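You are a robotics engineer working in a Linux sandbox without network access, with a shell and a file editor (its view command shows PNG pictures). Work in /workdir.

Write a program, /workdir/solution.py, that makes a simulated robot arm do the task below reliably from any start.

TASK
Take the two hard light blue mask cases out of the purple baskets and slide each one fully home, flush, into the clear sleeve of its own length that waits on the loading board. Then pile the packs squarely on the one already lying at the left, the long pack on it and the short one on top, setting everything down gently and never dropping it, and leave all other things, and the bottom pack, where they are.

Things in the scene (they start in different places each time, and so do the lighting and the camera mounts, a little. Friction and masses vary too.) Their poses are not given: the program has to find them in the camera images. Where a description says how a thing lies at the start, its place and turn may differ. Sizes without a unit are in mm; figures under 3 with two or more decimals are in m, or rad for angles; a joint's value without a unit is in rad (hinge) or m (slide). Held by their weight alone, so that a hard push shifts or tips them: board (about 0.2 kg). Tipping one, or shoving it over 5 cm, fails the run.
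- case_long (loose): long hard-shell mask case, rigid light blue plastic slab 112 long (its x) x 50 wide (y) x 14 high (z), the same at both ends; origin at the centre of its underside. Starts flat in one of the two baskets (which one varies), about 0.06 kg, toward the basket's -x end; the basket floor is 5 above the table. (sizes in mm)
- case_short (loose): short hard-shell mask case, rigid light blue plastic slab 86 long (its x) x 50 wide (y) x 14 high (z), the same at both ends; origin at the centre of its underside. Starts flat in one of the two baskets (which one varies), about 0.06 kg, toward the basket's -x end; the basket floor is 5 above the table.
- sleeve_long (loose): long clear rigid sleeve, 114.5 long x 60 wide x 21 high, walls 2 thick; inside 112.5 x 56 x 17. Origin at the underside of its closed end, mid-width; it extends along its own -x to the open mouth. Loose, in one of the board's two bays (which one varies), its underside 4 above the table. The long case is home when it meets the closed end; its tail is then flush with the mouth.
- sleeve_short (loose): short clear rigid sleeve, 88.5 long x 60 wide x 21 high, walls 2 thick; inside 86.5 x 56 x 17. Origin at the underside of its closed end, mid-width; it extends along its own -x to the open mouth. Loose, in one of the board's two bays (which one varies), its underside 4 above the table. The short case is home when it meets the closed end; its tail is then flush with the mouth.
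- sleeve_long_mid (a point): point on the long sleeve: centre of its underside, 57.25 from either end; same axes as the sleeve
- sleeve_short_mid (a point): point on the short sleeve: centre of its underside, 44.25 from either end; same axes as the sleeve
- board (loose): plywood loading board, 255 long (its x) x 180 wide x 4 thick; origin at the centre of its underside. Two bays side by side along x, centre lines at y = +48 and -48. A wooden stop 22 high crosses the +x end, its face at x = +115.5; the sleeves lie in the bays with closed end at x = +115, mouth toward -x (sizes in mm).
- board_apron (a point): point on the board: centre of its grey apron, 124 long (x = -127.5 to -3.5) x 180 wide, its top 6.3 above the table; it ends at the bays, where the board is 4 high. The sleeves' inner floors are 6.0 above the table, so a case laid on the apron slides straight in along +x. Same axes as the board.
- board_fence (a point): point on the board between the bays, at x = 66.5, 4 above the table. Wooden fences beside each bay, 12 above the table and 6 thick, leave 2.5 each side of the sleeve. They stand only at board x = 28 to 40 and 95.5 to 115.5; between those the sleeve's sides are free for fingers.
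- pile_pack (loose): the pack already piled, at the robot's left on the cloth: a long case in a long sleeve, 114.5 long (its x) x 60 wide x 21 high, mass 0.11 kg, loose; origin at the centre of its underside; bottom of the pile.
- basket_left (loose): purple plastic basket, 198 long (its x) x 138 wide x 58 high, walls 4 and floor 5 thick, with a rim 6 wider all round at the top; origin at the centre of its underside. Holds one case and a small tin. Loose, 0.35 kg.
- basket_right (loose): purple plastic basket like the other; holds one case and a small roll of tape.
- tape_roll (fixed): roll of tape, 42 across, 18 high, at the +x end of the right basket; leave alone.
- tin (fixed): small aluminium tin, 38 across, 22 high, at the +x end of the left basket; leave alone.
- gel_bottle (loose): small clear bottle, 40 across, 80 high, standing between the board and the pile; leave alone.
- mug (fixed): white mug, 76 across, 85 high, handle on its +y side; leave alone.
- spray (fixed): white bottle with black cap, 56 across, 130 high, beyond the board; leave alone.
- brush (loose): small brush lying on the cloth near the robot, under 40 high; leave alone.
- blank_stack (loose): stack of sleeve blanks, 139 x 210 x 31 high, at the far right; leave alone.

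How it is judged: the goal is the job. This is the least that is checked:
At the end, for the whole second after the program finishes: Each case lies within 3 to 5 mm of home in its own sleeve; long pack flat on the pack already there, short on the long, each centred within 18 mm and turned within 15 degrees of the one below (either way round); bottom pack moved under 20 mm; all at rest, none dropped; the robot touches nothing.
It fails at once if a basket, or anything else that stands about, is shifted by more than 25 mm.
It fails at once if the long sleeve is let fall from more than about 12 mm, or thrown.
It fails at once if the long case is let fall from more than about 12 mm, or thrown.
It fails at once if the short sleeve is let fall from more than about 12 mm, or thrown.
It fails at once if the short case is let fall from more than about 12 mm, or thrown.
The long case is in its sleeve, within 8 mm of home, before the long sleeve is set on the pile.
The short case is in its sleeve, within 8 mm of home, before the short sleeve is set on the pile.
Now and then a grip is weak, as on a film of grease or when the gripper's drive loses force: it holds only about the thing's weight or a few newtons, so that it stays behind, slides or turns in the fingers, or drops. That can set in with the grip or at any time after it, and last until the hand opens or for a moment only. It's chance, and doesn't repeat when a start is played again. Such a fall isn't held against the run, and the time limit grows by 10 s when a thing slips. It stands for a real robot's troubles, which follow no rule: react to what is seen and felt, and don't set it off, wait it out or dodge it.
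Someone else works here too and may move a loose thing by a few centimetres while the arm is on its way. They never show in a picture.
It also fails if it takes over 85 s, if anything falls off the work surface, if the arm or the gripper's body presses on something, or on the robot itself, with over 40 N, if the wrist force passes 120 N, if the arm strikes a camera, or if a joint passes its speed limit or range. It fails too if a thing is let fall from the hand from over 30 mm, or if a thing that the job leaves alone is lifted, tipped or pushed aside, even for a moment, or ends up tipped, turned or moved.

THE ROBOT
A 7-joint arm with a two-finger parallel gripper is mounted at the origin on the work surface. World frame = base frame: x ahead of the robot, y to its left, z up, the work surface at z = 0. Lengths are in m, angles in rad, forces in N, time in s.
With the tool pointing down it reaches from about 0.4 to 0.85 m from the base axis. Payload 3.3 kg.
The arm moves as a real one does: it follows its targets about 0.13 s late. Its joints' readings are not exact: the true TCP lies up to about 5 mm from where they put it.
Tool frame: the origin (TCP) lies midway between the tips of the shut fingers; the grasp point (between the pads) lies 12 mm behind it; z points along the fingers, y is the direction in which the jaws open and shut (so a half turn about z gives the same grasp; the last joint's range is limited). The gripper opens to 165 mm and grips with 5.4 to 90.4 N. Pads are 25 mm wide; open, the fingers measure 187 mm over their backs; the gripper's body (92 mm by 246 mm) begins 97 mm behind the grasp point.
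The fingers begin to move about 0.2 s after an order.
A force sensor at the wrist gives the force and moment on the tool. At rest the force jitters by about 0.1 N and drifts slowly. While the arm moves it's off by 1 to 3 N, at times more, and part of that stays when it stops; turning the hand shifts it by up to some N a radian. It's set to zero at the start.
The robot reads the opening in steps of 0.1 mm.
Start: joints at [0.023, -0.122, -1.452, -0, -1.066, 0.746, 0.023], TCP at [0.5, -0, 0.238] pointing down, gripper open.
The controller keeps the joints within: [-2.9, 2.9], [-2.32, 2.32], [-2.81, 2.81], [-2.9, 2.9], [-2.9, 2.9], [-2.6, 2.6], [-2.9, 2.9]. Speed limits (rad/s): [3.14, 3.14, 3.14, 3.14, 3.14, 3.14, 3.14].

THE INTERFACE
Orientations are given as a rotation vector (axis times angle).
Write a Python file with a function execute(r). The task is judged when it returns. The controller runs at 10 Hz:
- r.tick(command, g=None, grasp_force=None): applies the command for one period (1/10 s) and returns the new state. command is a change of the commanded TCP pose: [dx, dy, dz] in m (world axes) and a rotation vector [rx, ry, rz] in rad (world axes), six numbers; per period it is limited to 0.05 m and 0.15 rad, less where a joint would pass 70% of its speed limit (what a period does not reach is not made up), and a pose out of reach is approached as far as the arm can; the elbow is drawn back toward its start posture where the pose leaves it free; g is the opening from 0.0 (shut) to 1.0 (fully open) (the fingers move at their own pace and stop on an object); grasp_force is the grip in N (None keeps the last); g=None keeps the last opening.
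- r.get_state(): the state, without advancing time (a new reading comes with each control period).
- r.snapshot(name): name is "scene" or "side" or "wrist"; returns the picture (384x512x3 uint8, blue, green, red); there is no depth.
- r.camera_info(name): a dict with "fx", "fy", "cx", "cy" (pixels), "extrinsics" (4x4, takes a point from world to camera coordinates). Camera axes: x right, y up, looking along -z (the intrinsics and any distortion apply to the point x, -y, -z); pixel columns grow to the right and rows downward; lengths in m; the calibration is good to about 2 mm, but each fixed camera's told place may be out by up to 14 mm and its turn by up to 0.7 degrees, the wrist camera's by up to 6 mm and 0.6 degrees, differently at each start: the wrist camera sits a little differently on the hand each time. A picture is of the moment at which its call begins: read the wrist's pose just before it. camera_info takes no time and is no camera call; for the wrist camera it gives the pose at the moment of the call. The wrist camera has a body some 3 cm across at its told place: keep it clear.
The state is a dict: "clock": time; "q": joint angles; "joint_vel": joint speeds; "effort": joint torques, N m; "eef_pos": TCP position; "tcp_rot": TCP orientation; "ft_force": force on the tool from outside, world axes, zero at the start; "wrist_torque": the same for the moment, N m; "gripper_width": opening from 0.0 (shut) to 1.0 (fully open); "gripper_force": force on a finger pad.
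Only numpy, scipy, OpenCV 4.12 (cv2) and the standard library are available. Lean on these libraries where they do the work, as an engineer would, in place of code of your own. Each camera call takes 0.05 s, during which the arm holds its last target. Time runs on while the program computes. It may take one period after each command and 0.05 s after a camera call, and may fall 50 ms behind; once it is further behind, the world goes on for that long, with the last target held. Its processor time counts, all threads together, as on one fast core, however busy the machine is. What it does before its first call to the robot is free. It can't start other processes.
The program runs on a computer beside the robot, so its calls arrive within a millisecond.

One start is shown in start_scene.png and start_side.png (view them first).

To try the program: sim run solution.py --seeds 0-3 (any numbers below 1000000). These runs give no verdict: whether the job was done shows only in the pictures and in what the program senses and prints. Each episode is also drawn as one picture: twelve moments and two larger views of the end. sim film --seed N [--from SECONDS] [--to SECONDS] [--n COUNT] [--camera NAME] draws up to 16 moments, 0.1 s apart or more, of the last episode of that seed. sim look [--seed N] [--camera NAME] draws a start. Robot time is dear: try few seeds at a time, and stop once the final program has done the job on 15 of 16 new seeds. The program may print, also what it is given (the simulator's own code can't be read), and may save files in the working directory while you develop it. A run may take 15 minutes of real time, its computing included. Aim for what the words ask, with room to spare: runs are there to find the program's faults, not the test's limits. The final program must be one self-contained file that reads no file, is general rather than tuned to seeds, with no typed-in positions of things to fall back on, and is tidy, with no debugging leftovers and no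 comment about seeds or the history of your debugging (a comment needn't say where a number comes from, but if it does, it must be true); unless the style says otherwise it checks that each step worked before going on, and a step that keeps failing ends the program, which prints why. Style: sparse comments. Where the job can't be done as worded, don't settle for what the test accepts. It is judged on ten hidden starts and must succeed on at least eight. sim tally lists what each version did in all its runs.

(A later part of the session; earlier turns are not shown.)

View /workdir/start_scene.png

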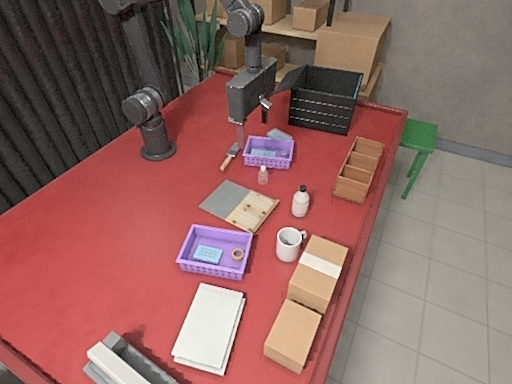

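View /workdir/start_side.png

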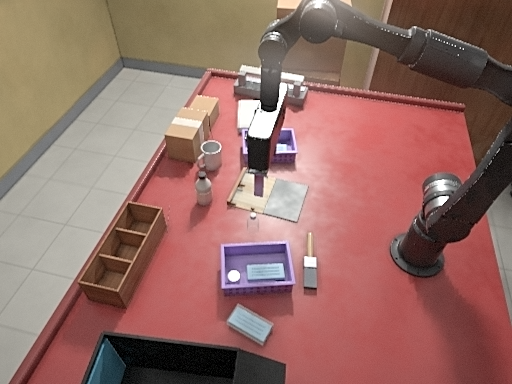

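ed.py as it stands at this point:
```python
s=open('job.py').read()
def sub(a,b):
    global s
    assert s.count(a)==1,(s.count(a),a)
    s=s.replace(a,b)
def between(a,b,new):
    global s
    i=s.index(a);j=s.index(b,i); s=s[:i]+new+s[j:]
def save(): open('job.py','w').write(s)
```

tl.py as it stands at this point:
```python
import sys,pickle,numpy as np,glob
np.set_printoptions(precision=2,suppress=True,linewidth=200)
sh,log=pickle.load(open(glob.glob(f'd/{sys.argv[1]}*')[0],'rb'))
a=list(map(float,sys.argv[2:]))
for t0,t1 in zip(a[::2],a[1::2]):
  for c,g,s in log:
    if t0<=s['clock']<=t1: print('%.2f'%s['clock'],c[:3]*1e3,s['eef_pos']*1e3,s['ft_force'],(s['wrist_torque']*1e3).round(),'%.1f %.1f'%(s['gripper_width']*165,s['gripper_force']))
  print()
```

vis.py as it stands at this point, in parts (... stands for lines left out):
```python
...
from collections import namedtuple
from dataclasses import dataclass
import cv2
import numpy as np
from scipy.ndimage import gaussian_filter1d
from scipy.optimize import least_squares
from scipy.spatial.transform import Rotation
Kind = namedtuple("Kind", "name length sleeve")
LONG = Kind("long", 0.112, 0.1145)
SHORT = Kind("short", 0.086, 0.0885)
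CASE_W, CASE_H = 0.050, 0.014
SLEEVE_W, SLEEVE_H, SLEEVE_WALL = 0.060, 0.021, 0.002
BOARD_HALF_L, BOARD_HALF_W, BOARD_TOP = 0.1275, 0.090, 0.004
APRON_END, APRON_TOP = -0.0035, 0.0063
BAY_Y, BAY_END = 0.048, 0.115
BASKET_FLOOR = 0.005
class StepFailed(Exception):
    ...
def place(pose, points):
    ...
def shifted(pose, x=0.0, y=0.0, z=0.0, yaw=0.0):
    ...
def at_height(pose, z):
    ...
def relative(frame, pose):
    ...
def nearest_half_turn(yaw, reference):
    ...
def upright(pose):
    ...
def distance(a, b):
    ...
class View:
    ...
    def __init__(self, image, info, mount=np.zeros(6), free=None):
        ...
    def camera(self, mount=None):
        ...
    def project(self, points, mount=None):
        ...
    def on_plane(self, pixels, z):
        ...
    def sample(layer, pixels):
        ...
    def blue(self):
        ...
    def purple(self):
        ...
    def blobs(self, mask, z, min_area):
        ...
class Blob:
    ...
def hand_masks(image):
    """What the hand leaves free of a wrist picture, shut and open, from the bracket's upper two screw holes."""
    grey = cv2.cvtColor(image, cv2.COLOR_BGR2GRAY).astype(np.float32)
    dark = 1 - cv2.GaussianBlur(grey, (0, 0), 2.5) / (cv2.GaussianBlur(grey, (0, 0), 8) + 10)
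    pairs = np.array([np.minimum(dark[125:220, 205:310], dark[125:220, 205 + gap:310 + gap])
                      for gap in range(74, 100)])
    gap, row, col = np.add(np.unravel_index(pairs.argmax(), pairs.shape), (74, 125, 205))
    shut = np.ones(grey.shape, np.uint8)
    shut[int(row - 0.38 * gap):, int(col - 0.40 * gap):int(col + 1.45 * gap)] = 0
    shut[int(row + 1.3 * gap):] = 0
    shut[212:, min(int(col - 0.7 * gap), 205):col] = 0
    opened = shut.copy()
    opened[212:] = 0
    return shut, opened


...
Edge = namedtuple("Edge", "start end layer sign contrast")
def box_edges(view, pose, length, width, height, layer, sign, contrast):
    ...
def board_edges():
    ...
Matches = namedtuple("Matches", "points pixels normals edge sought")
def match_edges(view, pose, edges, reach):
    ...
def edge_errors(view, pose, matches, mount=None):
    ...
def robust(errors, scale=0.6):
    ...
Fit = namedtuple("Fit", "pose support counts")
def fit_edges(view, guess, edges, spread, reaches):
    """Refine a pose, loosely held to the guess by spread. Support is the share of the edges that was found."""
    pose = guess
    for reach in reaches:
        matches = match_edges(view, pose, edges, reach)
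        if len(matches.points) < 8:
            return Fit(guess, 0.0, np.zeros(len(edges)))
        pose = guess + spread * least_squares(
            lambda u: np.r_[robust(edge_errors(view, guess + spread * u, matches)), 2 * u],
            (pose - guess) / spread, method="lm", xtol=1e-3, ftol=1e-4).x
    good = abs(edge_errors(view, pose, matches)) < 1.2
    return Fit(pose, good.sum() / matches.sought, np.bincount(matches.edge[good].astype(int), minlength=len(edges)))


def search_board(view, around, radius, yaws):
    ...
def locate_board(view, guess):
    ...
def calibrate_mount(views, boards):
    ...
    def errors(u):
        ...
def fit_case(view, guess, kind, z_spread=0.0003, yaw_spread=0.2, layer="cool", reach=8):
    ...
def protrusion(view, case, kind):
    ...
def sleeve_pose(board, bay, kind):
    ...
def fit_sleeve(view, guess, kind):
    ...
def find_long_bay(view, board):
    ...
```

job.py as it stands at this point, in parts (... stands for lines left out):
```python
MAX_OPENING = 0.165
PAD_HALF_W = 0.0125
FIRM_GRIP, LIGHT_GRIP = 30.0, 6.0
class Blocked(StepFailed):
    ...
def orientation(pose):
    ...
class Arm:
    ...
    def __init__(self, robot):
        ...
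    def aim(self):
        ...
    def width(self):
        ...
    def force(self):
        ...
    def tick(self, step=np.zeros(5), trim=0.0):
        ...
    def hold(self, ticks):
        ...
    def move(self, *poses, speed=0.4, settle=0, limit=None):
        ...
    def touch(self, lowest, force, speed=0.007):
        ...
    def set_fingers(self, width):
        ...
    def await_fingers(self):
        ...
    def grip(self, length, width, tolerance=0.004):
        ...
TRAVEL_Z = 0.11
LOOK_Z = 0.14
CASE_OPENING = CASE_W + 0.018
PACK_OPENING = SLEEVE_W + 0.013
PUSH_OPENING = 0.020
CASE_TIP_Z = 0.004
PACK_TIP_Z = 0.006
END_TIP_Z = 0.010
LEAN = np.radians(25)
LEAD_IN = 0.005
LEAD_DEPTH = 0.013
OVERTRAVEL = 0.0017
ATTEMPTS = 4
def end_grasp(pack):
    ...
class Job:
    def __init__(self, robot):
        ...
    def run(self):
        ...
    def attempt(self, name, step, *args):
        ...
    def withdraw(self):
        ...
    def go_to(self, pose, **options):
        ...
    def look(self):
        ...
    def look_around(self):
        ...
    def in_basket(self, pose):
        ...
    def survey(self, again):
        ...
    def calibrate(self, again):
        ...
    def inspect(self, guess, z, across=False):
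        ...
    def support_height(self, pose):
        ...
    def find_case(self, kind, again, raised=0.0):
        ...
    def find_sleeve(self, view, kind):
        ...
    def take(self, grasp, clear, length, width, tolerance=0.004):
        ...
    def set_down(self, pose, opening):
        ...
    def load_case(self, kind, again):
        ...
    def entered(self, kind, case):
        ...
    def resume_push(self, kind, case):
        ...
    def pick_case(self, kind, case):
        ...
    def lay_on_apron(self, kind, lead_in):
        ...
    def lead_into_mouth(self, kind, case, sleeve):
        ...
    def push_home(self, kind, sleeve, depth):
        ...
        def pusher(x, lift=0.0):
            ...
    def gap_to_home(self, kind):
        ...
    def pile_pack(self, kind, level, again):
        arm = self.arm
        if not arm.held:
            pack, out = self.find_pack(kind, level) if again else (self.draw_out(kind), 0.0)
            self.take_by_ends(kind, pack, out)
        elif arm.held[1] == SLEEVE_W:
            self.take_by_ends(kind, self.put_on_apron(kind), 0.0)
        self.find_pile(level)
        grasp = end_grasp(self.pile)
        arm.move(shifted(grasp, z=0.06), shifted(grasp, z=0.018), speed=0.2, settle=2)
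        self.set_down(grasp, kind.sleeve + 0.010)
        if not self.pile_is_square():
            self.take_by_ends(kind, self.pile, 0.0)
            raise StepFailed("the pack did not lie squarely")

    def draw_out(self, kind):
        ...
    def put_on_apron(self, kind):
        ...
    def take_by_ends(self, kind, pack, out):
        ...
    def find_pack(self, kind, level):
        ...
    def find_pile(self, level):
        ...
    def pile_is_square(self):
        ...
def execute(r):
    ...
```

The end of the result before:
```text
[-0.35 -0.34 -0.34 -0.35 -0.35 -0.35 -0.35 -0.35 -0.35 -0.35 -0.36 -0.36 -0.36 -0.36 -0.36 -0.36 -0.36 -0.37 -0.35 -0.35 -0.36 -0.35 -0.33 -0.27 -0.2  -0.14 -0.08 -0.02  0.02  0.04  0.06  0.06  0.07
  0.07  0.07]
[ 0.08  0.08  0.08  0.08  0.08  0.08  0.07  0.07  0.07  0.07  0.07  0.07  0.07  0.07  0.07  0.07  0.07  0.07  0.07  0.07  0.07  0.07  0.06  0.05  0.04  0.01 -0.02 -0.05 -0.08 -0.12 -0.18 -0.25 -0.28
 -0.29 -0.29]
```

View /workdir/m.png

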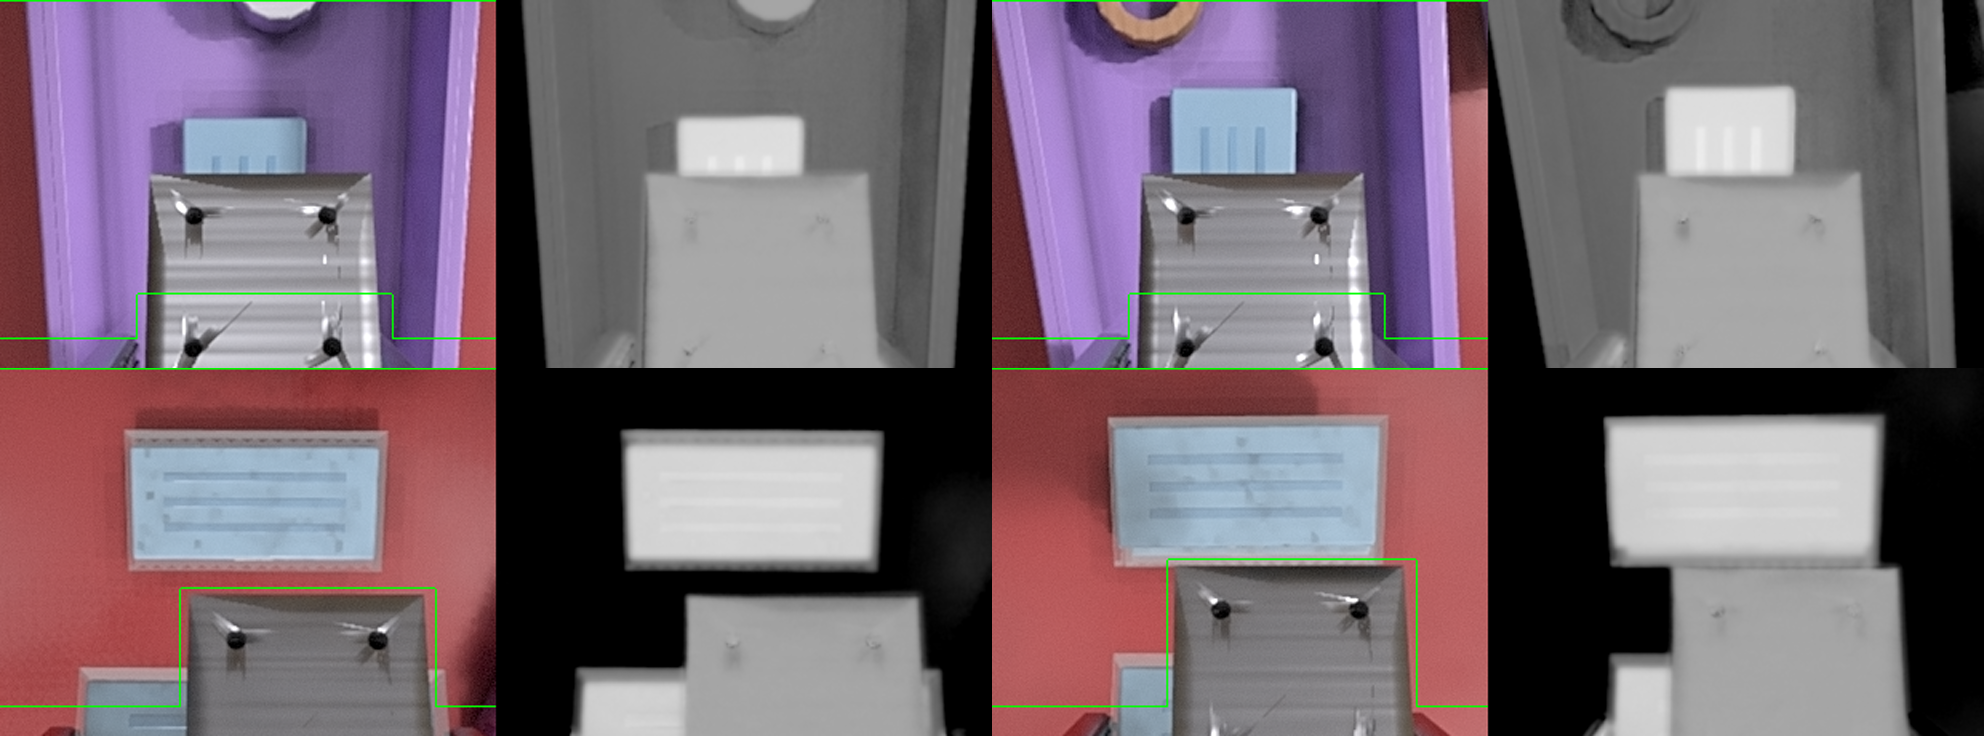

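```bash
cd /workdir; python3 - <<'E'
s=open('vis.py').read()
i=s.index("    pairs = np.array(");j=s.index("    shut = np.ones")
s=s[:i]+'''    near = cv2.dilate(dark, np.ones((9, 9), np.uint8))
    squares = np.array([sum(layer[115 + down:215 + down, 205 + right:310 + right] for layer, down, right in
                            ((dark, 0, 0), (dark, 0, gap), (near, gap, 0), (near, gap, gap + 3)))
                        for gap in range(74, 100)])
    gap, row, col = np.add(np.unravel_index(squares.argmax(), squares.shape), (74, 115, 205))
'''+s[j:]
s=s.replace("bracket's upper two screw holes","bracket's four screw holes").replace("matches)) < 1.2","matches)) < 2.5")
s=s.replace("    shut[212:, min","    fingertips = int(0.4 * row + 148)\n    shut[fingertips:, min").replace("opened[212:]","opened[fingertips:]")
open('vis.py','w').write(s)
E
cat > t7.py <<'E'
exec(open('t3.py').read().split('ims=[]')[0])
import glob
A=[]
for im in [pickle.load(open(f'st/{k}.pk','rb'))[2]['im'] for _,k in S]+[pickle.load(open(f,'rb'))[0][2]['im'] for f in sorted(glob.glob('d/0*'))[-8:]]:
  a=im.copy()
  for m,c in zip(hand_masks(im),((0,255,255),(0,255,0))): cv2.drawContours(a,cv2.findContours(m,0,1)[0],-1,c,2)
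  A.append(cv2.resize(a[70:340],None,fx=.5,fy=.5,interpolation=3))
g=lambda L,n:np.vstack([np.hstack(L[i:i+n]) for i in range(0,len(L),n)])
top=g(A,8);B=[]
for k,t,m in (('009',32.6,[1.9686,-3.7117,2.1943,-4.029,0.9596,0.5483]),('012',32.3,[-0.2119,-2.7471,-0.8494,2.0722,4.683,0.8136])):
  sh,log=pickle.load(open(glob.glob(f'd/{k}*')[0],'rb'))
  s=min([x for x in sh if x['n']=='wrist'],key=lambda s:abs(s['s']['clock']-t)); v=View(s['im'],s['ci'],np.array(m)/1e3)
  Rh=Rotation.from_rotvec(s['s']['tcp_rot']); gp=end_grasp(np.zeros(4))
  a=cv2.resize(s['im'][120:320,80:421],None,fx=3,fy=3,interpolation=2)
  for z in (0,.021):
    P=np.array([(x,y,z) for x,y in((-.057,-.03),(.057,-.03),(.057,.03),(-.057,.03))])-gp[:3]
    cv2.polylines(a,[((v.project(Rh.apply(orientation(gp).inv().apply(P))+s['s']['eef_pos'])-[80,120])*3+1).astype('i4')],True,(0,255,0))
  B.append(a)
cv2.imwrite('m.png',np.vstack([top[:,:2046],np.hstack(B)]))
E
python3 t7.py
```

View /workdir/m.png

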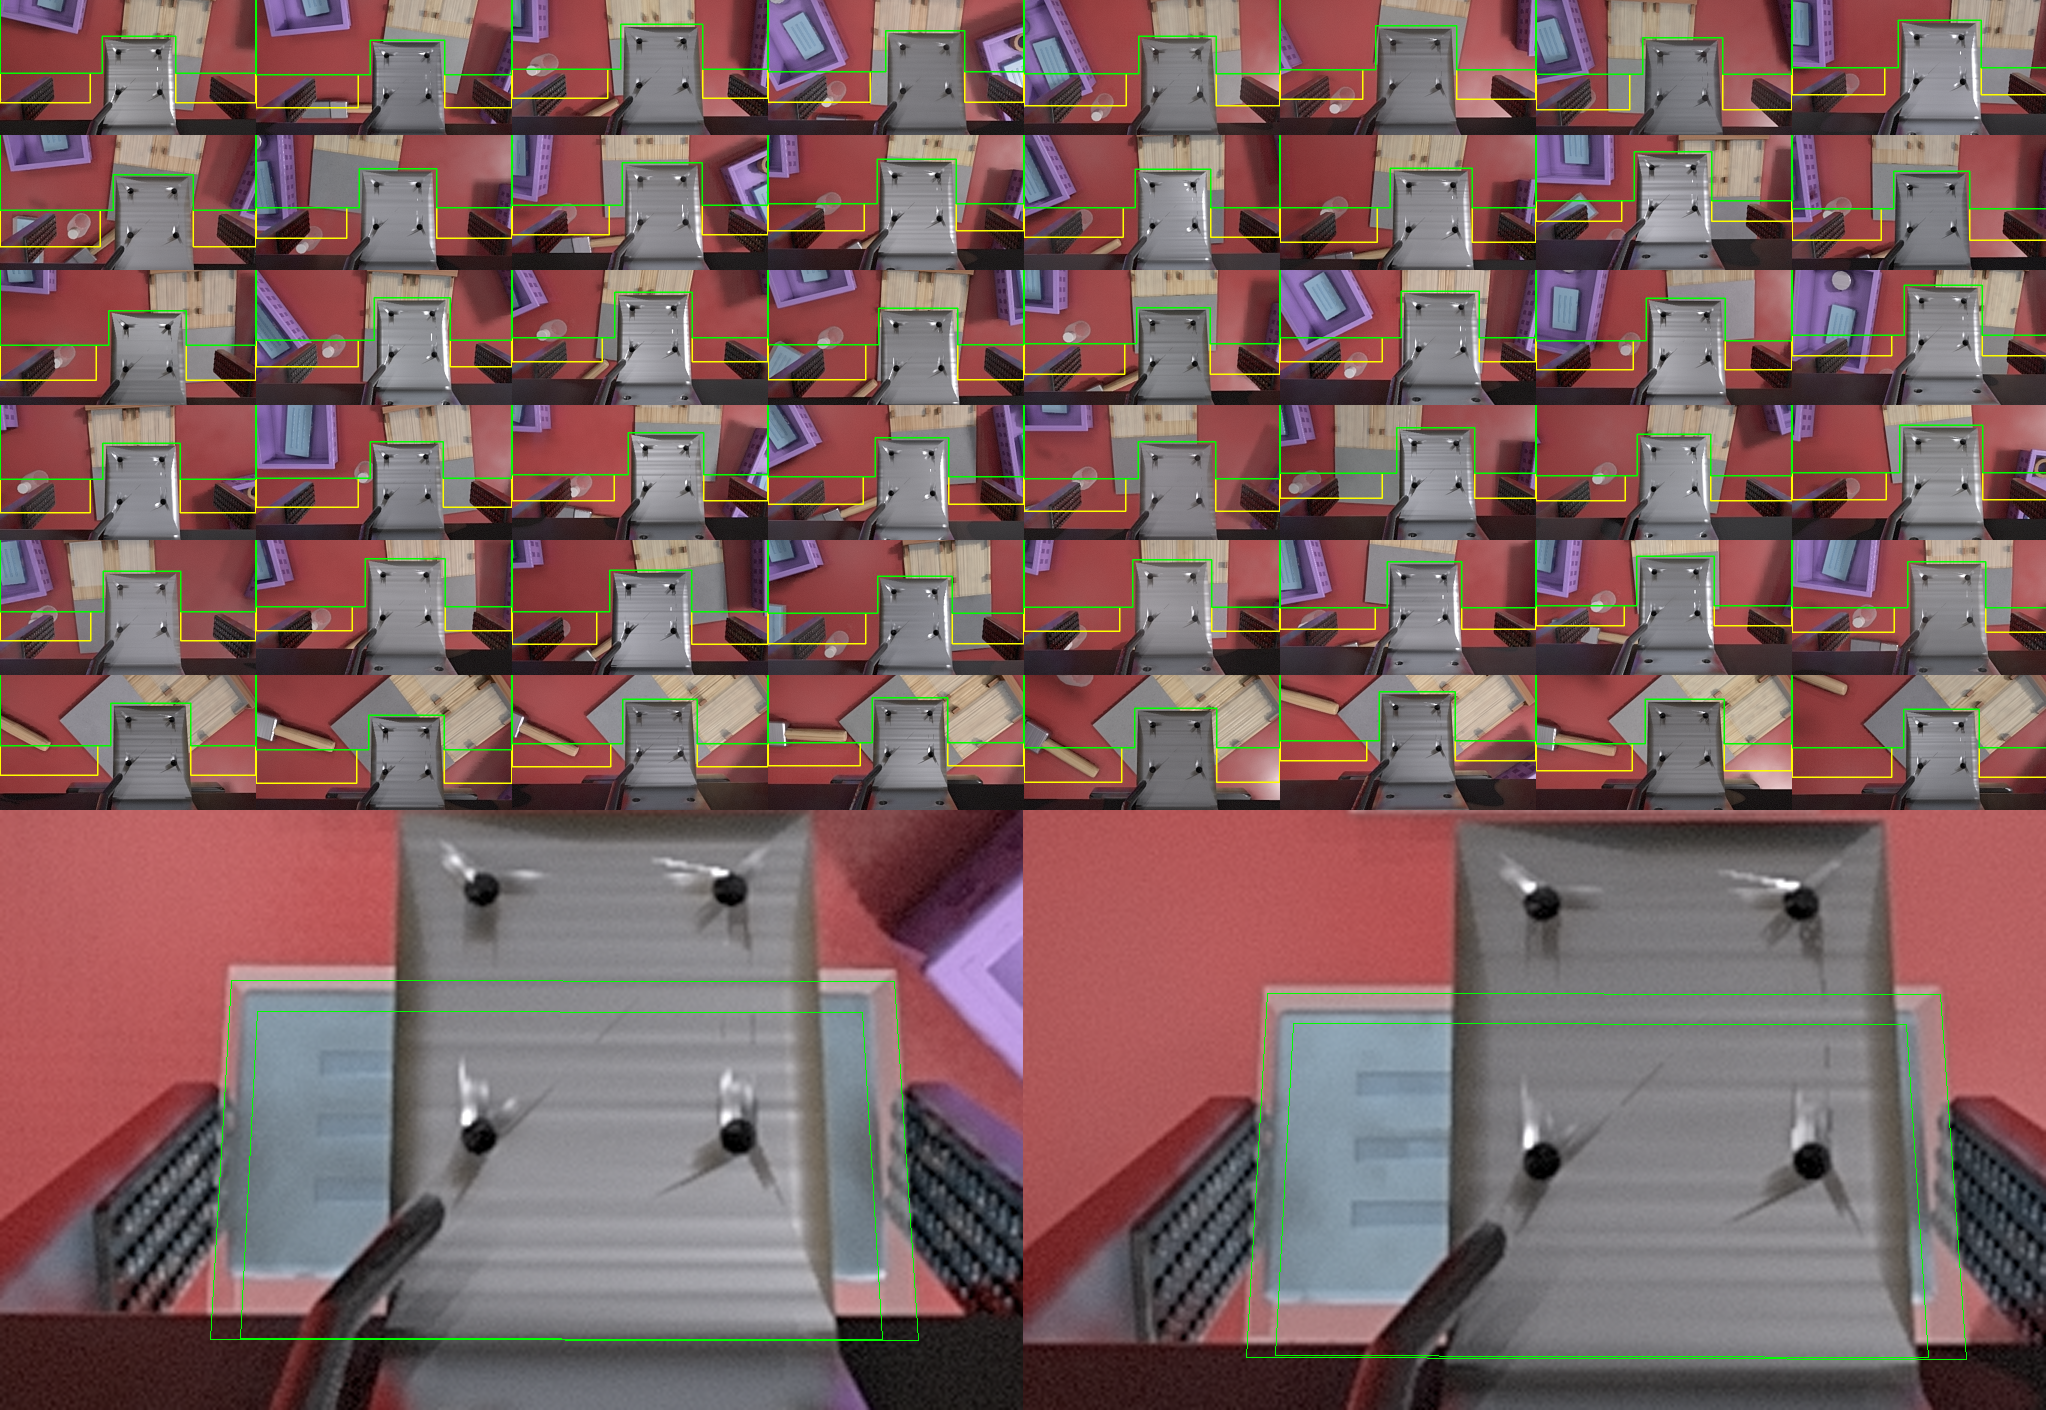

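```bash
cd /workdir; python3 - <<'E'
from ed import *
sub("grasp = end_grasp(self.pile)","grasp = end_grasp(shifted(self.pile, y=-END_GRASP_OFFSET))")
sub("LEAN = np","END_GRASP_OFFSET = 0.002  # a pack held by its ends sits about this far left of where it should\nLEAN = np")
save()
E
cat vis.py job.py tail.py > dev.py; for s in 23-24 40-40 18-18; do sim run dev.py --seeds $s; done | cut -c1-200 | grep -v -e ' board \[' -e ' case Blob'
```

```text
seed 23: ran (70.05 s, 0.05 s of it while the program computed)
  peaks (forces smoothed over 0.04 s; joint_speed as a share of its limit): {'wrist_N': 10.63, 'joint_speed': 0.56}
  printed:
      6.2 mount [-0.9749  0.1837 -3.1002  9.4575  2.3386  0.4766] table -0.0021 [ 0.5286 -0.0079 -0.0021 -0.1216] -0.048
      9.4 close [-0.813  -0.0786  0.0263 -4.754 ] 1.0 [16 14  0 14]
     15.2 touch 0.94
     16.0 nose [-4.6855  0.7206  2.4194 -4.4094] 1.0 [16  6  0  6]
     18.6 board shift [-0.0121 -0.0361 -0.8093 -3.7455]
     21.5 home [ 0.3215 -1.4255 -0.033   2.2884] 1.0 [ 0 13 16 13] [ 0.5287 -0.0076 -0.002  -0.1196]
     25.7 touch -1.4491
     31.6 pile Blob(pose=([0.3379, 0.3937, 0.0139, 0.3408]), length=0.10920047760009766, width=0.04823673889040947, whole=np.True_) [ 0.7815 -2.9776 13.9354 -0.903 ]
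     32.4 pile2 [-0.3716 -0.4936 -0.1195 -9.846 ] 0.9906 [16 37 15 37]
     35.4 touch -1.4742
     37.4 piled Blob(pose=([0.3363, 0.3939, 0.0269, 0.3316]), length=0.11177576333284378, width=0.05101660266518593, whole=np.True_) [-1.0297  1.2461  8.      0.7193]
     40.6 close [0.6402 0.3932 0.0038 8.6729] 1.0 [16 10  0 10]
     46.6 touch 0.5661
     47.5 nose [-4.7647 -0.8618  2.2168  0.4949] 1.0 [16  6  0  6]
     50.0 board shift [-0.1496 -0.0293 -0.0048  1.3593]
     52.5 home [ 1.029   0.9677 -0.0474 -6.8524] 1.0 [ 0 13 16 13] [ 0.5289 -0.0081 -0.0016 -0.1209]
     56.8 touch -1.4348
     62.6 pile Blob(pose=([0.3363, 0.3933, 0.0349, 0.3303]), length=0.10930439829826355, width=0.04972495511174202, whole=np.True_) [-1.2286  0.7225 16.     -0.5688]
     63.4 pile2 [-0.6942 -0.2299 -0.003  -5.3139] 0.8396 [16 36  0 37]
    63.3 s, piling the short pack: the pile has moved
     64.4 pile Blob(pose=([0.3365, 0.3928, 0.0349, 0.3258]), length=0.10913824290037155, width=0.04963509738445282, whole=np.True_) [-0.0188 -0.5915 -5.     -4.5105]
     65.2 pile2 [-0.7256  0.5344  0.0104  4.9158] 0.8491 [16 37  0 37]
    65.1 s, piling the short pack: the pile has moved
     66.2 pile Blob(pose=([0.3364, 0.3931, 0.0349, 0.3224]), length=0.10909189283847809, width=0.04959946125745773, whole=np.True_) [-0.0104  0.2927 -5.     -3.3858]
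     67.0 pile2 [-0.6748  0.1976  0.0041  1.0437] 0.8491 [16 37  0 37]
    66.9 s, piling the short pack: the pile has moved
     68.0 pile Blob(pose=([0.3363, 0.393 , 0.0349, 0.3213]), length=0.10919295996427536, width=0.049675531685352325, whole=np.True_) [-0.0702  0.007  -5.     -1.1392]
     68.8 pile2 [-0.6474  0.2427  0.0097  7.7358] 0.8491 [16 37  0 37]
    68.7 s, piling the short pack: the pile has moved
    Stopped: piling the short pack failed 4 times
    log 014_344a
seed 24: ran (68.62 s, 0.07 s of it while the program computed)
  peaks (forces smoothed over 0.04 s; joint_speed as a share of its limit): {'wrist_N': 10.58, 'joint_speed': 0.71}
  printed:
      6.3 mount [ 2.8457 -5.63    1.7667 -0.8891 -6.1302 -0.6238] table -0.0021 [ 0.473  -0.1137 -0.0021  0.0121] -0.048
      9.3 close [ 0.3068 -0.8751  0.0232 11.4612] 1.0 [16 10  0 10]
     14.9 touch 0.7164
     15.7 nose [-4.9032  0.2607  1.9299 -3.4356] 1.0 [16  4  0  4]
     18.4 board shift [-0.3239  0.6074 -0.0068 -5.2445]
     21.2 home [ 0.8567  0.4608 -0.032   8.3388] 1.0 [ 0 11 16 11] [ 0.4729 -0.1134 -0.0018  0.0134]
     25.4 touch -1.4268
     31.4 pile Blob(pose=([ 0.4219,  0.2131,  0.0139, -0.8999]), length=0.10981226712465286, width=0.04863447695970535, whole=np.True_) [-7.8649 -7.0565 13.8838 11.8743]
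     32.1 pile2 [ 0.3636 -0.2876 -0.0694 -5.3983] 1.0 [15 37 16  3]
     35.2 touch -2.8471
     37.2 piled Blob(pose=([ 0.4194,  0.2128,  0.0269, -0.9013]), length=0.11221665889024734, width=0.050656676292419434, whole=np.True_) [-1.6577 -1.9115  8.      4.0011]
     39.5 close [ 1.2023 -0.3409  0.0034 16.6084] 1.0 [16  6  0  6]
     45.4 touch 0.6033
     46.4 nose [-4.7303 -0.4005  2.1365 -7.0944] 1.0 [16  3  0  3]
     48.8 board shift [-0.062   0.0586 -0.0059  0.067 ]
     51.3 home [ 1.276   1.6641 -0.0385  5.5641] 1.0 [ 0 11 16 11] [ 0.4736 -0.1141 -0.0022  0.0142]
     55.6 touch -1.3551
     61.4 pile Blob(pose=([ 0.4188,  0.2124,  0.0349, -0.8963]), length=0.10982196778059006, width=0.04934235289692879, whole=np.True_) [-1.6605 -2.5731 16.      9.0207]
     62.2 pile2 [ 0.3936 -0.4138 -0.078  -1.0687] 1.0 [15 37 16  4]
     65.5 touch -3.2354
     67.3 piled Blob(pose=([ 0.4198,  0.213 ,  0.0479, -0.9015]), length=0.10485517233610153, width=0.051652178168296814, whole=np.True_) [-0.3518  1.571   8.     -4.2009]
    Both packs are piled.
    log 015_5347
seed 23 drawn, picture: /workdir/pics/film_57_23.png
seed 24 drawn, picture: /workdir/pics/film_57_24.png
2 run
seed 40: ran (80.98 s, 0.07 s of it while the program computed)
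  peaks (forces smoothed over 0.04 s; joint_speed as a share of its limit): {'wrist_N': 10.63, 'joint_speed': 0.55}
  printed:
      6.2 mount [ 2.4789 -2.9126  5.4483  9.2634 -5.5608 -0.7213] table -0.0021 [ 0.5059 -0.0427 -0.0021 -0.1323] 0.048
      8.9 close [ 1.1001 -0.2406  0.0076  2.3605] 1.0 [16 13  0 13]
     15.2 touch 0.318
     16.0 nose [-4.6994  0.0894  2.1907 -2.1598] 1.0 [16  6  0  6]
     18.7 board shift [-0.3129 -0.0629 -0.0094 -0.4286]
     21.5 home [ 0.2636  2.3707 -0.0466 -1.0555] 1.0 [ 0 13 16 14] [ 0.506  -0.0428 -0.0021 -0.1341]
     25.7 touch -1.4222
     31.8 pile Blob(pose=([ 0.3532,  0.448 ,  0.0139, -0.077 ]), length=0.1100437268614769, width=0.04982199892401695, whole=np.True_) [  20.6345  -10.7487   13.9192 -224.7636]
     32.5 pile2 [ 0.1819 -0.3387 -0.1172 -2.8   ] 1.0 [16 37 16 37]
     35.5 touch -2.1734
     37.5 piled Blob(pose=([ 0.352 ,  0.4494,  0.0269, -0.0773]), length=0.11249513924121857, width=0.05226919427514076, whole=np.True_) [-1.4792  1.688   8.      2.567 ]
     41.2 close [0.0306 0.036  0.019  7.3046] 1.0 [16  8  0  8]
     47.5 touch -3.8959
     48.5 nose [-4.0582  0.8036  2.3383 10.4236] 1.0 [16  5  0  5]
     50.9 board shift [10.5123 -2.4959 -0.26   83.1489]
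    50.9 s, loading the short case: the case caught on the sleeve's mouth
     53.8 close [ 1.0204 -0.8412 -0.004  -5.8371] 1.0 [16  9  0  9]
     57.6 touch -0.1257
     58.5 nose [-5.3685  0.4203  2.2731  5.2883] 1.0 [16  5  0  5]
     61.1 board shift [-0.0423  0.0359 -0.2329  0.0832]
     63.5 home [ 0.1738  0.6356 -0.044   3.789 ] 1.0 [ 0 14 16 14] [ 0.5163 -0.0412 -0.0022 -0.07  ]
     67.8 touch -1.456
     74.0 pile Blob(pose=([ 0.3519,  0.4487,  0.0349, -0.0788]), length=0.11004670709371567, width=0.05162539705634117, whole=np.True_) [-1.5712  0.9332 16.      1.0863]
     74.7 pile2 [-0.0152  0.2199 -0.0072  2.4343] 0.7075 [16  7 15 37]
     77.8 touch -2.4824
     79.7 piled Blob(pose=([ 0.352 ,  0.449 ,  0.0479, -0.0752]), length=0.10557609796524048, width=0.05212016776204109, whole=np.True_) [0.115  0.0448 8.     1.1695]
    Both packs are piled.
    log 016_21f3
seed 40 drawn, picture: /workdir/pics/film_58_40.png
1 run
seed 18: ran (68.3 s, 0.05 s of it while the program computed)
  peaks (forces smoothed over 0.04 s; joint_speed as a share of its limit): {'wrist_N': 10.17, 'joint_speed': 0.54}
  printed:
      6.2 mount [-2.0079  2.3448 -1.8045  5.2606 -1.8873 -0.7814] table -0.002 [ 0.5438 -0.0481 -0.002  -0.1338] 0.048
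      9.2 close [-0.6344 -0.2379  0.0365  3.7116] 1.0 [16 16  0 16]
     15.2 touch 0.6405
     16.0 nose [-4.4988  0.2539  2.3684 -0.9386] 1.0 [16 20  0  8]
     18.6 board shift [ 0.1944 -0.0358 -1.2988  0.5927]
     21.5 home [ 0.4476  1.0638 -0.0478 -9.6526] 1.0 [ 0 13 16 14] [ 0.5435 -0.0485 -0.0016 -0.1378]
     25.8 touch -1.4552
     31.4 pile Blob(pose=([ 0.3771,  0.2303,  0.014 , -0.1125]), length=0.10961536318063736, width=0.04842892661690712, whole=np.True_) [ -2.1796 -23.9151  14.0059  12.331 ]
     32.2 pile2 [ 0.1121 -0.3843 -0.1006 -1.1001] 1.0 [16 37 16 37]
     35.2 touch -1.4549
     37.1 piled Blob(pose=([ 0.3764,  0.2308,  0.027 , -0.1117]), length=0.11220280081033707, width=0.050415147095918655, whole=np.True_) [-0.8463  0.8503  8.      1.8575]
     39.9 close [-0.3171 -0.1265  0.     -1.1001] 1.0 [16 12  0 12]
     45.7 touch 0.4993
     46.6 nose [-4.1367  0.3005  2.3233 -1.1627] 1.0 [16  8  0  8]
     49.1 board shift [ 0.1424  0.002  -0.0112 -1.0648]
     51.5 home [ 1.0554 -0.8029 -0.0492  0.7229] 1.0 [ 0 14 16 14] [ 0.5438 -0.0478 -0.0019 -0.1344]
     55.9 touch -1.5308
     61.5 pile Blob(pose=([ 0.3761,  0.2302,  0.035 , -0.1124]), length=0.10912618041038513, width=0.04917299747467041, whole=np.True_) [-1.0714  0.1574 16.      1.1818]
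     62.2 pile2 [-0.3071 -0.0974 -0.0844  6.3913] 0.8302 [16 19 16 37]
     65.2 touch -1.7988
     67.0 piled Blob(pose=([ 0.3754,  0.2269,  0.048 , -0.1125]), length=0.10508725047111511, width=0.051445141434669495, whole=np.True_) [-0.0832 -3.2485  8.     -6.4574]
    Both packs are piled.
    log 017_2f10
seed 18 drawn, picture: /workdir/pics/film_59_18.png
1 run
```

```bash
cd /workdir; python3 tl.py 016 42.5 50.9 | cut -c1-130; python3 - <<'E'
from vis import *
import pickle,glob
np.set_printoptions(precision=2,suppress=True,linewidth=200)
ims=[]
for k,t in (('016',48.4),('016',50.9),('014',63.3),('017',67)):
  sh,log=pickle.load(open(glob.glob(f'd/{k}*')[0],'rb'))
  s=min([x for x in sh if x['n']=='wrist'],key=lambda s:abs(s['s']['clock']-t))
  v=View(s['im'],s['ci'])
  ims.append(cv2.resize(s['im'][:230,110:420],None,fx=3,fy=3,interpolation=2))
  if k=='014': print(v.cool[85,175:205],v.cool[85,320:355],sep='\n')
cv2.imwrite('m.png',np.vstack([np.hstack(ims[:2]),np.hstack(ims[2:])]))
E
```

View /workdir/m.png

```text
42.58 [-0.13  0.3  -3.96] [ 643.85 -261.51   11.69] [ 0.1  -0.43  0.21] [ 12.   5. -11.] 68.1 0.0
42.67 [0. 0. 0.] [ 643.47 -261.28    8.07] [-0.35  0.24 -0.58] [ 3. 19. -1.] 68.1 0.0
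42.77 [0. 0. 0.] [ 643.34 -261.29    6.75] [ 0.04 -0.63 -0.13] [ 10.   4. -12.] 68.1 0.0
42.88 [0. 0. 0.] [ 643.62 -261.4     6.77] [-0.16 -0.43  0.38] [ 17.   3. -10.] 51.6 0.0
42.98 [0. 0. 0.] [ 643.58 -261.38    6.69] [-0.17 -0.4   0.17] [ 49.  59. -11.] 49.6 30.0
43.08 [0. 0. 0.] [ 643.73 -261.46    6.71] [-0.05 -0.32 -0.13] [30. 30. -6.] 49.8 17.1
43.17 [0.   0.   3.56] [ 643.79 -261.41    6.71] [ 0.24 -0.19  0.25] [47. 39. -4.] 49.9 9.1
43.27 [ 0.    0.   12.88] [ 643.54 -261.35    7.27] [ 0.4  -0.23 -2.29] [  6. -12.  -7.] 49.9 9.0
43.38 [ 0.   0.  22.2] [ 641.13 -260.47   16.85] [ 0.47 -0.25 -2.68] [ 10. -12.  -4.] 49.9 9.0
43.48 [ 0.    0.   25.76] [ 641.49 -260.67   37.57] [ 0.23 -0.89 -1.46] [ 8. -6. -7.] 49.9 9.0
43.58 [ 0.   0.  22.2] [ 643.75 -261.54   63.72] [ 1.1  -0.16  0.33] [  0. -15.  -5.] 49.9 9.0
43.67 [-1.48  1.55 12.88] [ 644.86 -262.     87.31] [ 0.49 -0.85  0.43] [  8. -23.  -6.] 49.9 9.0
43.77 [-6.31  6.6   3.56] [ 644.25 -261.6   102.5 ] [ 1.87 -0.43  0.94] [ -51. -150.   -0.] 49.9 9.0
43.88 [-13.8   14.44   0.  ] [ 637.55 -257.24  110.1 ] [ 0.3  -3.14  0.84] [-294.  -36.   -2.] 49.9 9.0
43.98 [-21.3   22.28   0.  ] [ 625.39 -243.59  111.82] [ 0.94 -2.62  1.02] [-143. -101.   -6.] 49.9 9.0
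44.08 [-26.12  27.32   0.  ] [ 606.33 -223.12  112.22] [ 0.47 -0.15 -0.7 ] [-86. -87.  -7.] 49.9 9.0
44.17 [-27.6   28.87   0.  ] [ 582.25 -197.25  112.73] [ 0.21 -0.54  0.11] [-26. -26.  -4.] 49.9 9.0
44.27 [-26.12  27.32   0.  ] [ 555.56 -168.93  113.15] [ 0.13  0.88 -1.12] [ 18.  -3. -17.] 49.9 9.0
44.38 [-21.3   22.28   0.  ] [ 528.42 -140.29  113.31] [-1.04  0.85  0.51] [ 39. 129.  -8.] 49.9 9.0
44.48 [-13.8   14.44   0.  ] [ 506.77 -116.22  113.32] [-1.51  0.76  0.49] [ 97. 139.  -7.] 49.9 9.0
44.58 [-6.31  6.6  -4.69] [ 491.31 -100.33  112.64] [-1.78  2.46  2.15] [139. 151.  -5.] 49.9 9.0
44.67 [ -1.48   1.55 -14.08] [483.33 -91.69 108.22] [0.14 0.93 1.2 ] [110. 102. -16.] 49.9 9.0
44.77 [  0.     0.   -18.77] [479.62 -88.25  96.02] [-0.37  0.5  -0.25] [57. 40. -7.] 49.9 9.0
44.88 [  0.     0.   -18.77] [478.96 -87.53  78.8 ] [0.23 1.33 0.81] [22.  6. -4.] 49.9 9.0
44.98 [  0.     0.   -14.08] [478.34 -87.49  59.93] [ 0.15 -0.42 -1.93] [ 27.  16. -11.] 49.9 9.0
45.08 [ 0.    0.   -4.69] [477.46 -87.31  44.7 ] [-0.45  0.02 -2.12] [29. 20. -3.] 49.9 9.0
45.17 [0. 0. 0.] [477.31 -87.48  37.13] [-0.75 -0.13 -1.45] [21.  6. -9.] 49.9 9.0
45.27 [0. 0. 0.] [477.97 -87.7   35.27] [-0.55 -0.38 -1.11] [20. -1. -8.] 49.9 9.0
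45.38 [ 0.12  0.07 -0.12] [478.44 -87.83  35.09] [-0.5  -0.46 -0.36] [16. -4. -9.] 49.9 9.0
45.52 [-0.12  0.28 -4.01] [478.68 -87.88  34.46] [-0.14 -0.45  0.15] [ 14. -11. -10.] 49.9 9.0
45.62 [-0.21  0.3  -3.79] [478.49 -87.77  31.54] [ 0.38  0.12 -0.57] [ 9. 10. -9.] 49.9 9.0
45.73 [-0.16  0.3  -3.8 ] [477.96 -87.45  27.68] [-0.44  0.11 -0.91] [ 7. 10. -7.] 49.9 9.0
45.83 [-0.    0.24 -3.83] [477.77 -87.08  23.8 ] [ 0.69 -0.   -0.83] [11. 17. -5.] 49.9 9.0
45.92 [ 0.04  0.17 -3.86] [477.72 -86.87  19.94] [ 0.67  0.23 -0.46] [ 14.  16. -14.] 49.9 9.0
46.02 [ 0.04  0.15 -3.89] [477.71 -86.66  16.08] [ 0.38 -0.51 -0.98] [ 22.   7. -10.] 49.9 9.0
46.12 [0. 0. 0.] [477.55 -86.49  12.68] [-0.13 -0.44 -1.03] [ 25.   3. -11.] 49.9 9.0
46.23 [0. 0. 0.] [477.58 -86.48  11.56] [-0.28 -0.61 -0.37] [ 21.   3. -12.] 49.9 9.0
46.33 [ 0.1  -0.02 -0.7 ] [477.9  -86.52  11.35] [ 0.01 -0.6  -0.43] [21. -0. -9.] 49.9 9.0
46.42 [-0.01 -0.   -0.7 ] [478.06 -86.5   10.91] [ 0.07 -0.36 -0.32] [14.  6. -6.] 49.9 9.0
46.52 [-0.07 -0.01 -0.7 ] [478.01 -86.48  10.23] [ 0.02 -0.64 -0.52] [ 14.  13. -10.] 49.9 9.0
46.62 [-0.05 -0.02 -0.7 ] [477.83 -86.48   9.42] [ 0.05  0.01 -0.61] [11. 22. -8.] 49.9 9.0
46.73 [ 0.01 -0.02 -0.7 ] [477.86 -86.41   8.79] [-0.17 -0.6   0.72] [ 3. 44. -3.] 49.9 9.0
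46.83 [ 0.   -0.04 -0.7 ] [478.   -86.43   8.25] [-0.34 -0.59  1.11] [ -4.  38. -11.] 49.9 9.0
46.92 [-0.05 -0.04 -0.7 ] [478.07 -86.41   7.54] [-0.08 -0.58  0.97] [ -2.  20. -11.] 49.9 9.0
47.02 [-0.07 -0.04 -0.7 ] [478.03 -86.44   6.8 ] [-0.18 -0.55  0.87] [ -4.  -0. -10.] 49.9 9.0
47.12 [-0.06 -0.03 -0.7 ] [478.01 -86.41   6.05] [-0.26 -0.33  0.94] [ -5. -12. -14.] 49.9 9.0
47.23 [-0.05 -0.04 -0.7 ] [477.83 -86.39   5.28] [ 0.31 -0.78  0.7 ] [ -6.  -9. -12.] 49.9 9.0
47.33 [ 0.01 -0.05 -0.7 ] [477.7  -86.39   4.54] [-0.09 -0.52  0.82] [  1.  -9. -13.] 49.9 9.0
47.42 [ 0.06 -0.05 -0.7 ] [477.89 -86.44   4.32] [-0.58 -0.27  5.54] [197. 124.  -6.] 49.9 9.5
47.52 [0.  0.  2.1] [478.4  -86.48   4.3 ] [ 0.13 -0.09  5.88] [190.  59.   6.] 49.9 9.0
47.62 [0. 0. 0.] [478.37 -86.49   4.31] [ 0.09 -0.18  5.96] [195.  59.   1.] 49.9 9.0
47.73 [0. 0. 0.] [478.35 -86.5    4.31] [-0.08 -0.3   5.96] [183.  61.  -0.] 49.9 9.0
47.83 [0. 0. 0.] [477.84 -89.17   4.36] [-1.44 -2.93  8.74] [ 42. 149.  -7.] 63.4 4.8
47.92 [0. 0. 0.] [477.69 -90.23   4.44] [-0.84 -3.51  7.56] [-435.  154.  -16.] 67.4 3.7
48.02 [-10.9    1.48   1.1 ] [477.79 -89.85   4.51] [-0.59 -2.85  2.99] [-376.   77.   -6.] 67.9 1.7
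48.12 [-10.9    1.48   1.1 ] [469.85 -85.75   4.55] [-1.42 -0.08 -0.4 ] [20.  1. -4.] 67.9 0.0
48.23 [-10.9    1.48   1.1 ] [457.3  -83.3    5.66] [-0.28 -0.14 -0.84] [-38.  15.  -6.] 68.1 0.0
48.33 [0. 0. 0.] [447.43 -82.14   7.09] [-1.32 -0.28  0.79] [ 35. 142. -12.] 68.1 0.0
48.42 [0. 0. 0.] [445.35 -81.69   7.92] [-0.51 -0.22 -0.23] [ 2. 28.  3.] 68.1 0.0
48.58 [0. 0. 0.] [445.22 -81.59   8.29] [-0.09 -0.31  0.05] [20. 10. -7.] 68.1 0.0
48.67 [0. 0. 0.] [445.14 -81.65   8.32] [-0.   -0.02  0.14] [ 6.  6. -2.] 68.1 0.0
48.77 [0. 0. 0.] [445.06 -81.72   8.3 ] [-0.    0.16  0.27] [30. 14.  0.] 51.6 0.0
48.88 [0. 0. 0.] [445.02 -81.88   8.27] [-0.11  0.14 -0.21] [ 32. -19.   1.] 49.9 29.8
48.98 [0. 0. 0.] [444.94 -82.03   8.25] [ 0.05 -0.64 -0.57] [-52.   7. -93.] 49.6 18.5
49.08 [-0.04 -0.82  0.39] [444.95 -82.16   8.35] [-0.03 -0.31 -0.18] [37. 19.  4.] 49.8 12.0
49.17 [ 2.88 -0.4  -0.05] [444.69 -82.3    8.36] [-0.18  0.15  0.34] [40. 17.  1.] 49.8 11.9
49.27 [ 2.94 -0.56  0.05] [445.23 -82.68   7.97] [-0.9  -0.08  0.83] [ 47. 147.  -3.] 49.8 11.9
49.38 [ 3.48 -0.62  0.23] [448.13 -83.4    8.04] [-0.83 -0.25 -0.73] [ 58. 187. -15.] 49.8 11.9
49.48 [ 3.45 -0.51  0.2 ] [452.18 -84.16   8.44] [-0.94  0.12 -0.16] [ 50. 154. -15.] 49.8 11.9
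49.58 [ 3.02 -0.4   0.06] [456.12 -84.87   8.86] [-0.16 -0.   -0.44] [ 49. 145. -21.] 49.8 11.9
49.67 [ 2.62 -0.3  -0.08] [459.52 -85.39   9.05] [-0.34 -0.27 -0.36] [ 58. 152. -19.] 49.8 11.9
49.77 [0. 0. 0.] [462.17 -85.8    9.04] [-0.74 -0.11 -0.5 ] [ 51. 108. -14.] 49.8 11.9
49.88 [0. 0. 0.] [462.97 -85.93   9.1 ] [-0.63 -0.1  -0.21] [ 45. 143. -17.] 49.8 11.9
49.98 [0. 0. 0.] [463.66 -86.06   9.27] [-0.1  -0.3   0.25] [ 16. -10.  -6.] 63.4 0.0
50.08 [0. 0. 0.] [463.68 -86.04   9.3 ] [-0.43 -0.25  0.12] [15. -4. -2.] 67.5 0.0
50.17 [-6.07  2.67  0.  ] [463.69 -86.08   9.52] [-0.07 -0.27 -0.  ] [ 10. -19.  -3.] 67.9 0.0
50.27 [-12.13   5.34   0.  ] [461.16 -85.9   10.17] [ 1.48 -0.2   0.17] [ -14. -135.   -9.] 68.1 0.0
50.38 [-6.07  2.67  0.  ] [448.82 -81.34   9.82] [-0.19 -0.9   0.88] [  5.  -8. -11.] 68.1 0.0
50.48 [-0.73  0.89 -0.82] [440.9  -76.56   9.31] [-0.88  0.01 -0.27] [ 35. 100. -13.] 68.1 0.0
50.58 [0. 0. 0.] [439.15 -74.41   8.86] [-0.23 -0.35 -0.25] [12. 49. -2.] 68.1 0.0
50.67 [0. 0. 0.] [438.67 -74.12   8.6 ] [-0.13 -0.26 -0.3 ] [ 22.  18. -17.] 51.6 0.0
50.77 [0. 0. 0.] [438.54 -74.09   8.47] [-0.28 -0.28 -0.06] [ 16.  10. -11.] 27.6 0.0
50.88 [0. 0. 0.] [438.44 -73.96   8.4 ] [ 0.12  0.01 -0.29] [12. 19. -4.] 21.0 0.0

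[-0.35 -0.35 -0.35 -0.35 -0.36 -0.35 -0.35 -0.36 -0.36 -0.34 -0.31 -0.23 -0.16 -0.1  -0.04  0.    0.03  0.05  0.06  0.06  0.07  0.07  0.07  0.07  0.07  0.07  0.07  0.07  0.07  0.07]
[ 0.07  0.08  0.08  0.08  0.08  0.08  0.08  0.08  0.07  0.07  0.07  0.07  0.07  0.07  0.07  0.07  0.07  0.07  0.07  0.07  0.07  0.07  0.07  0.07  0.07  0.07  0.07  0.07  0.07  0.06  0.06  0.05  0.03
  0.01 -0.02]
```

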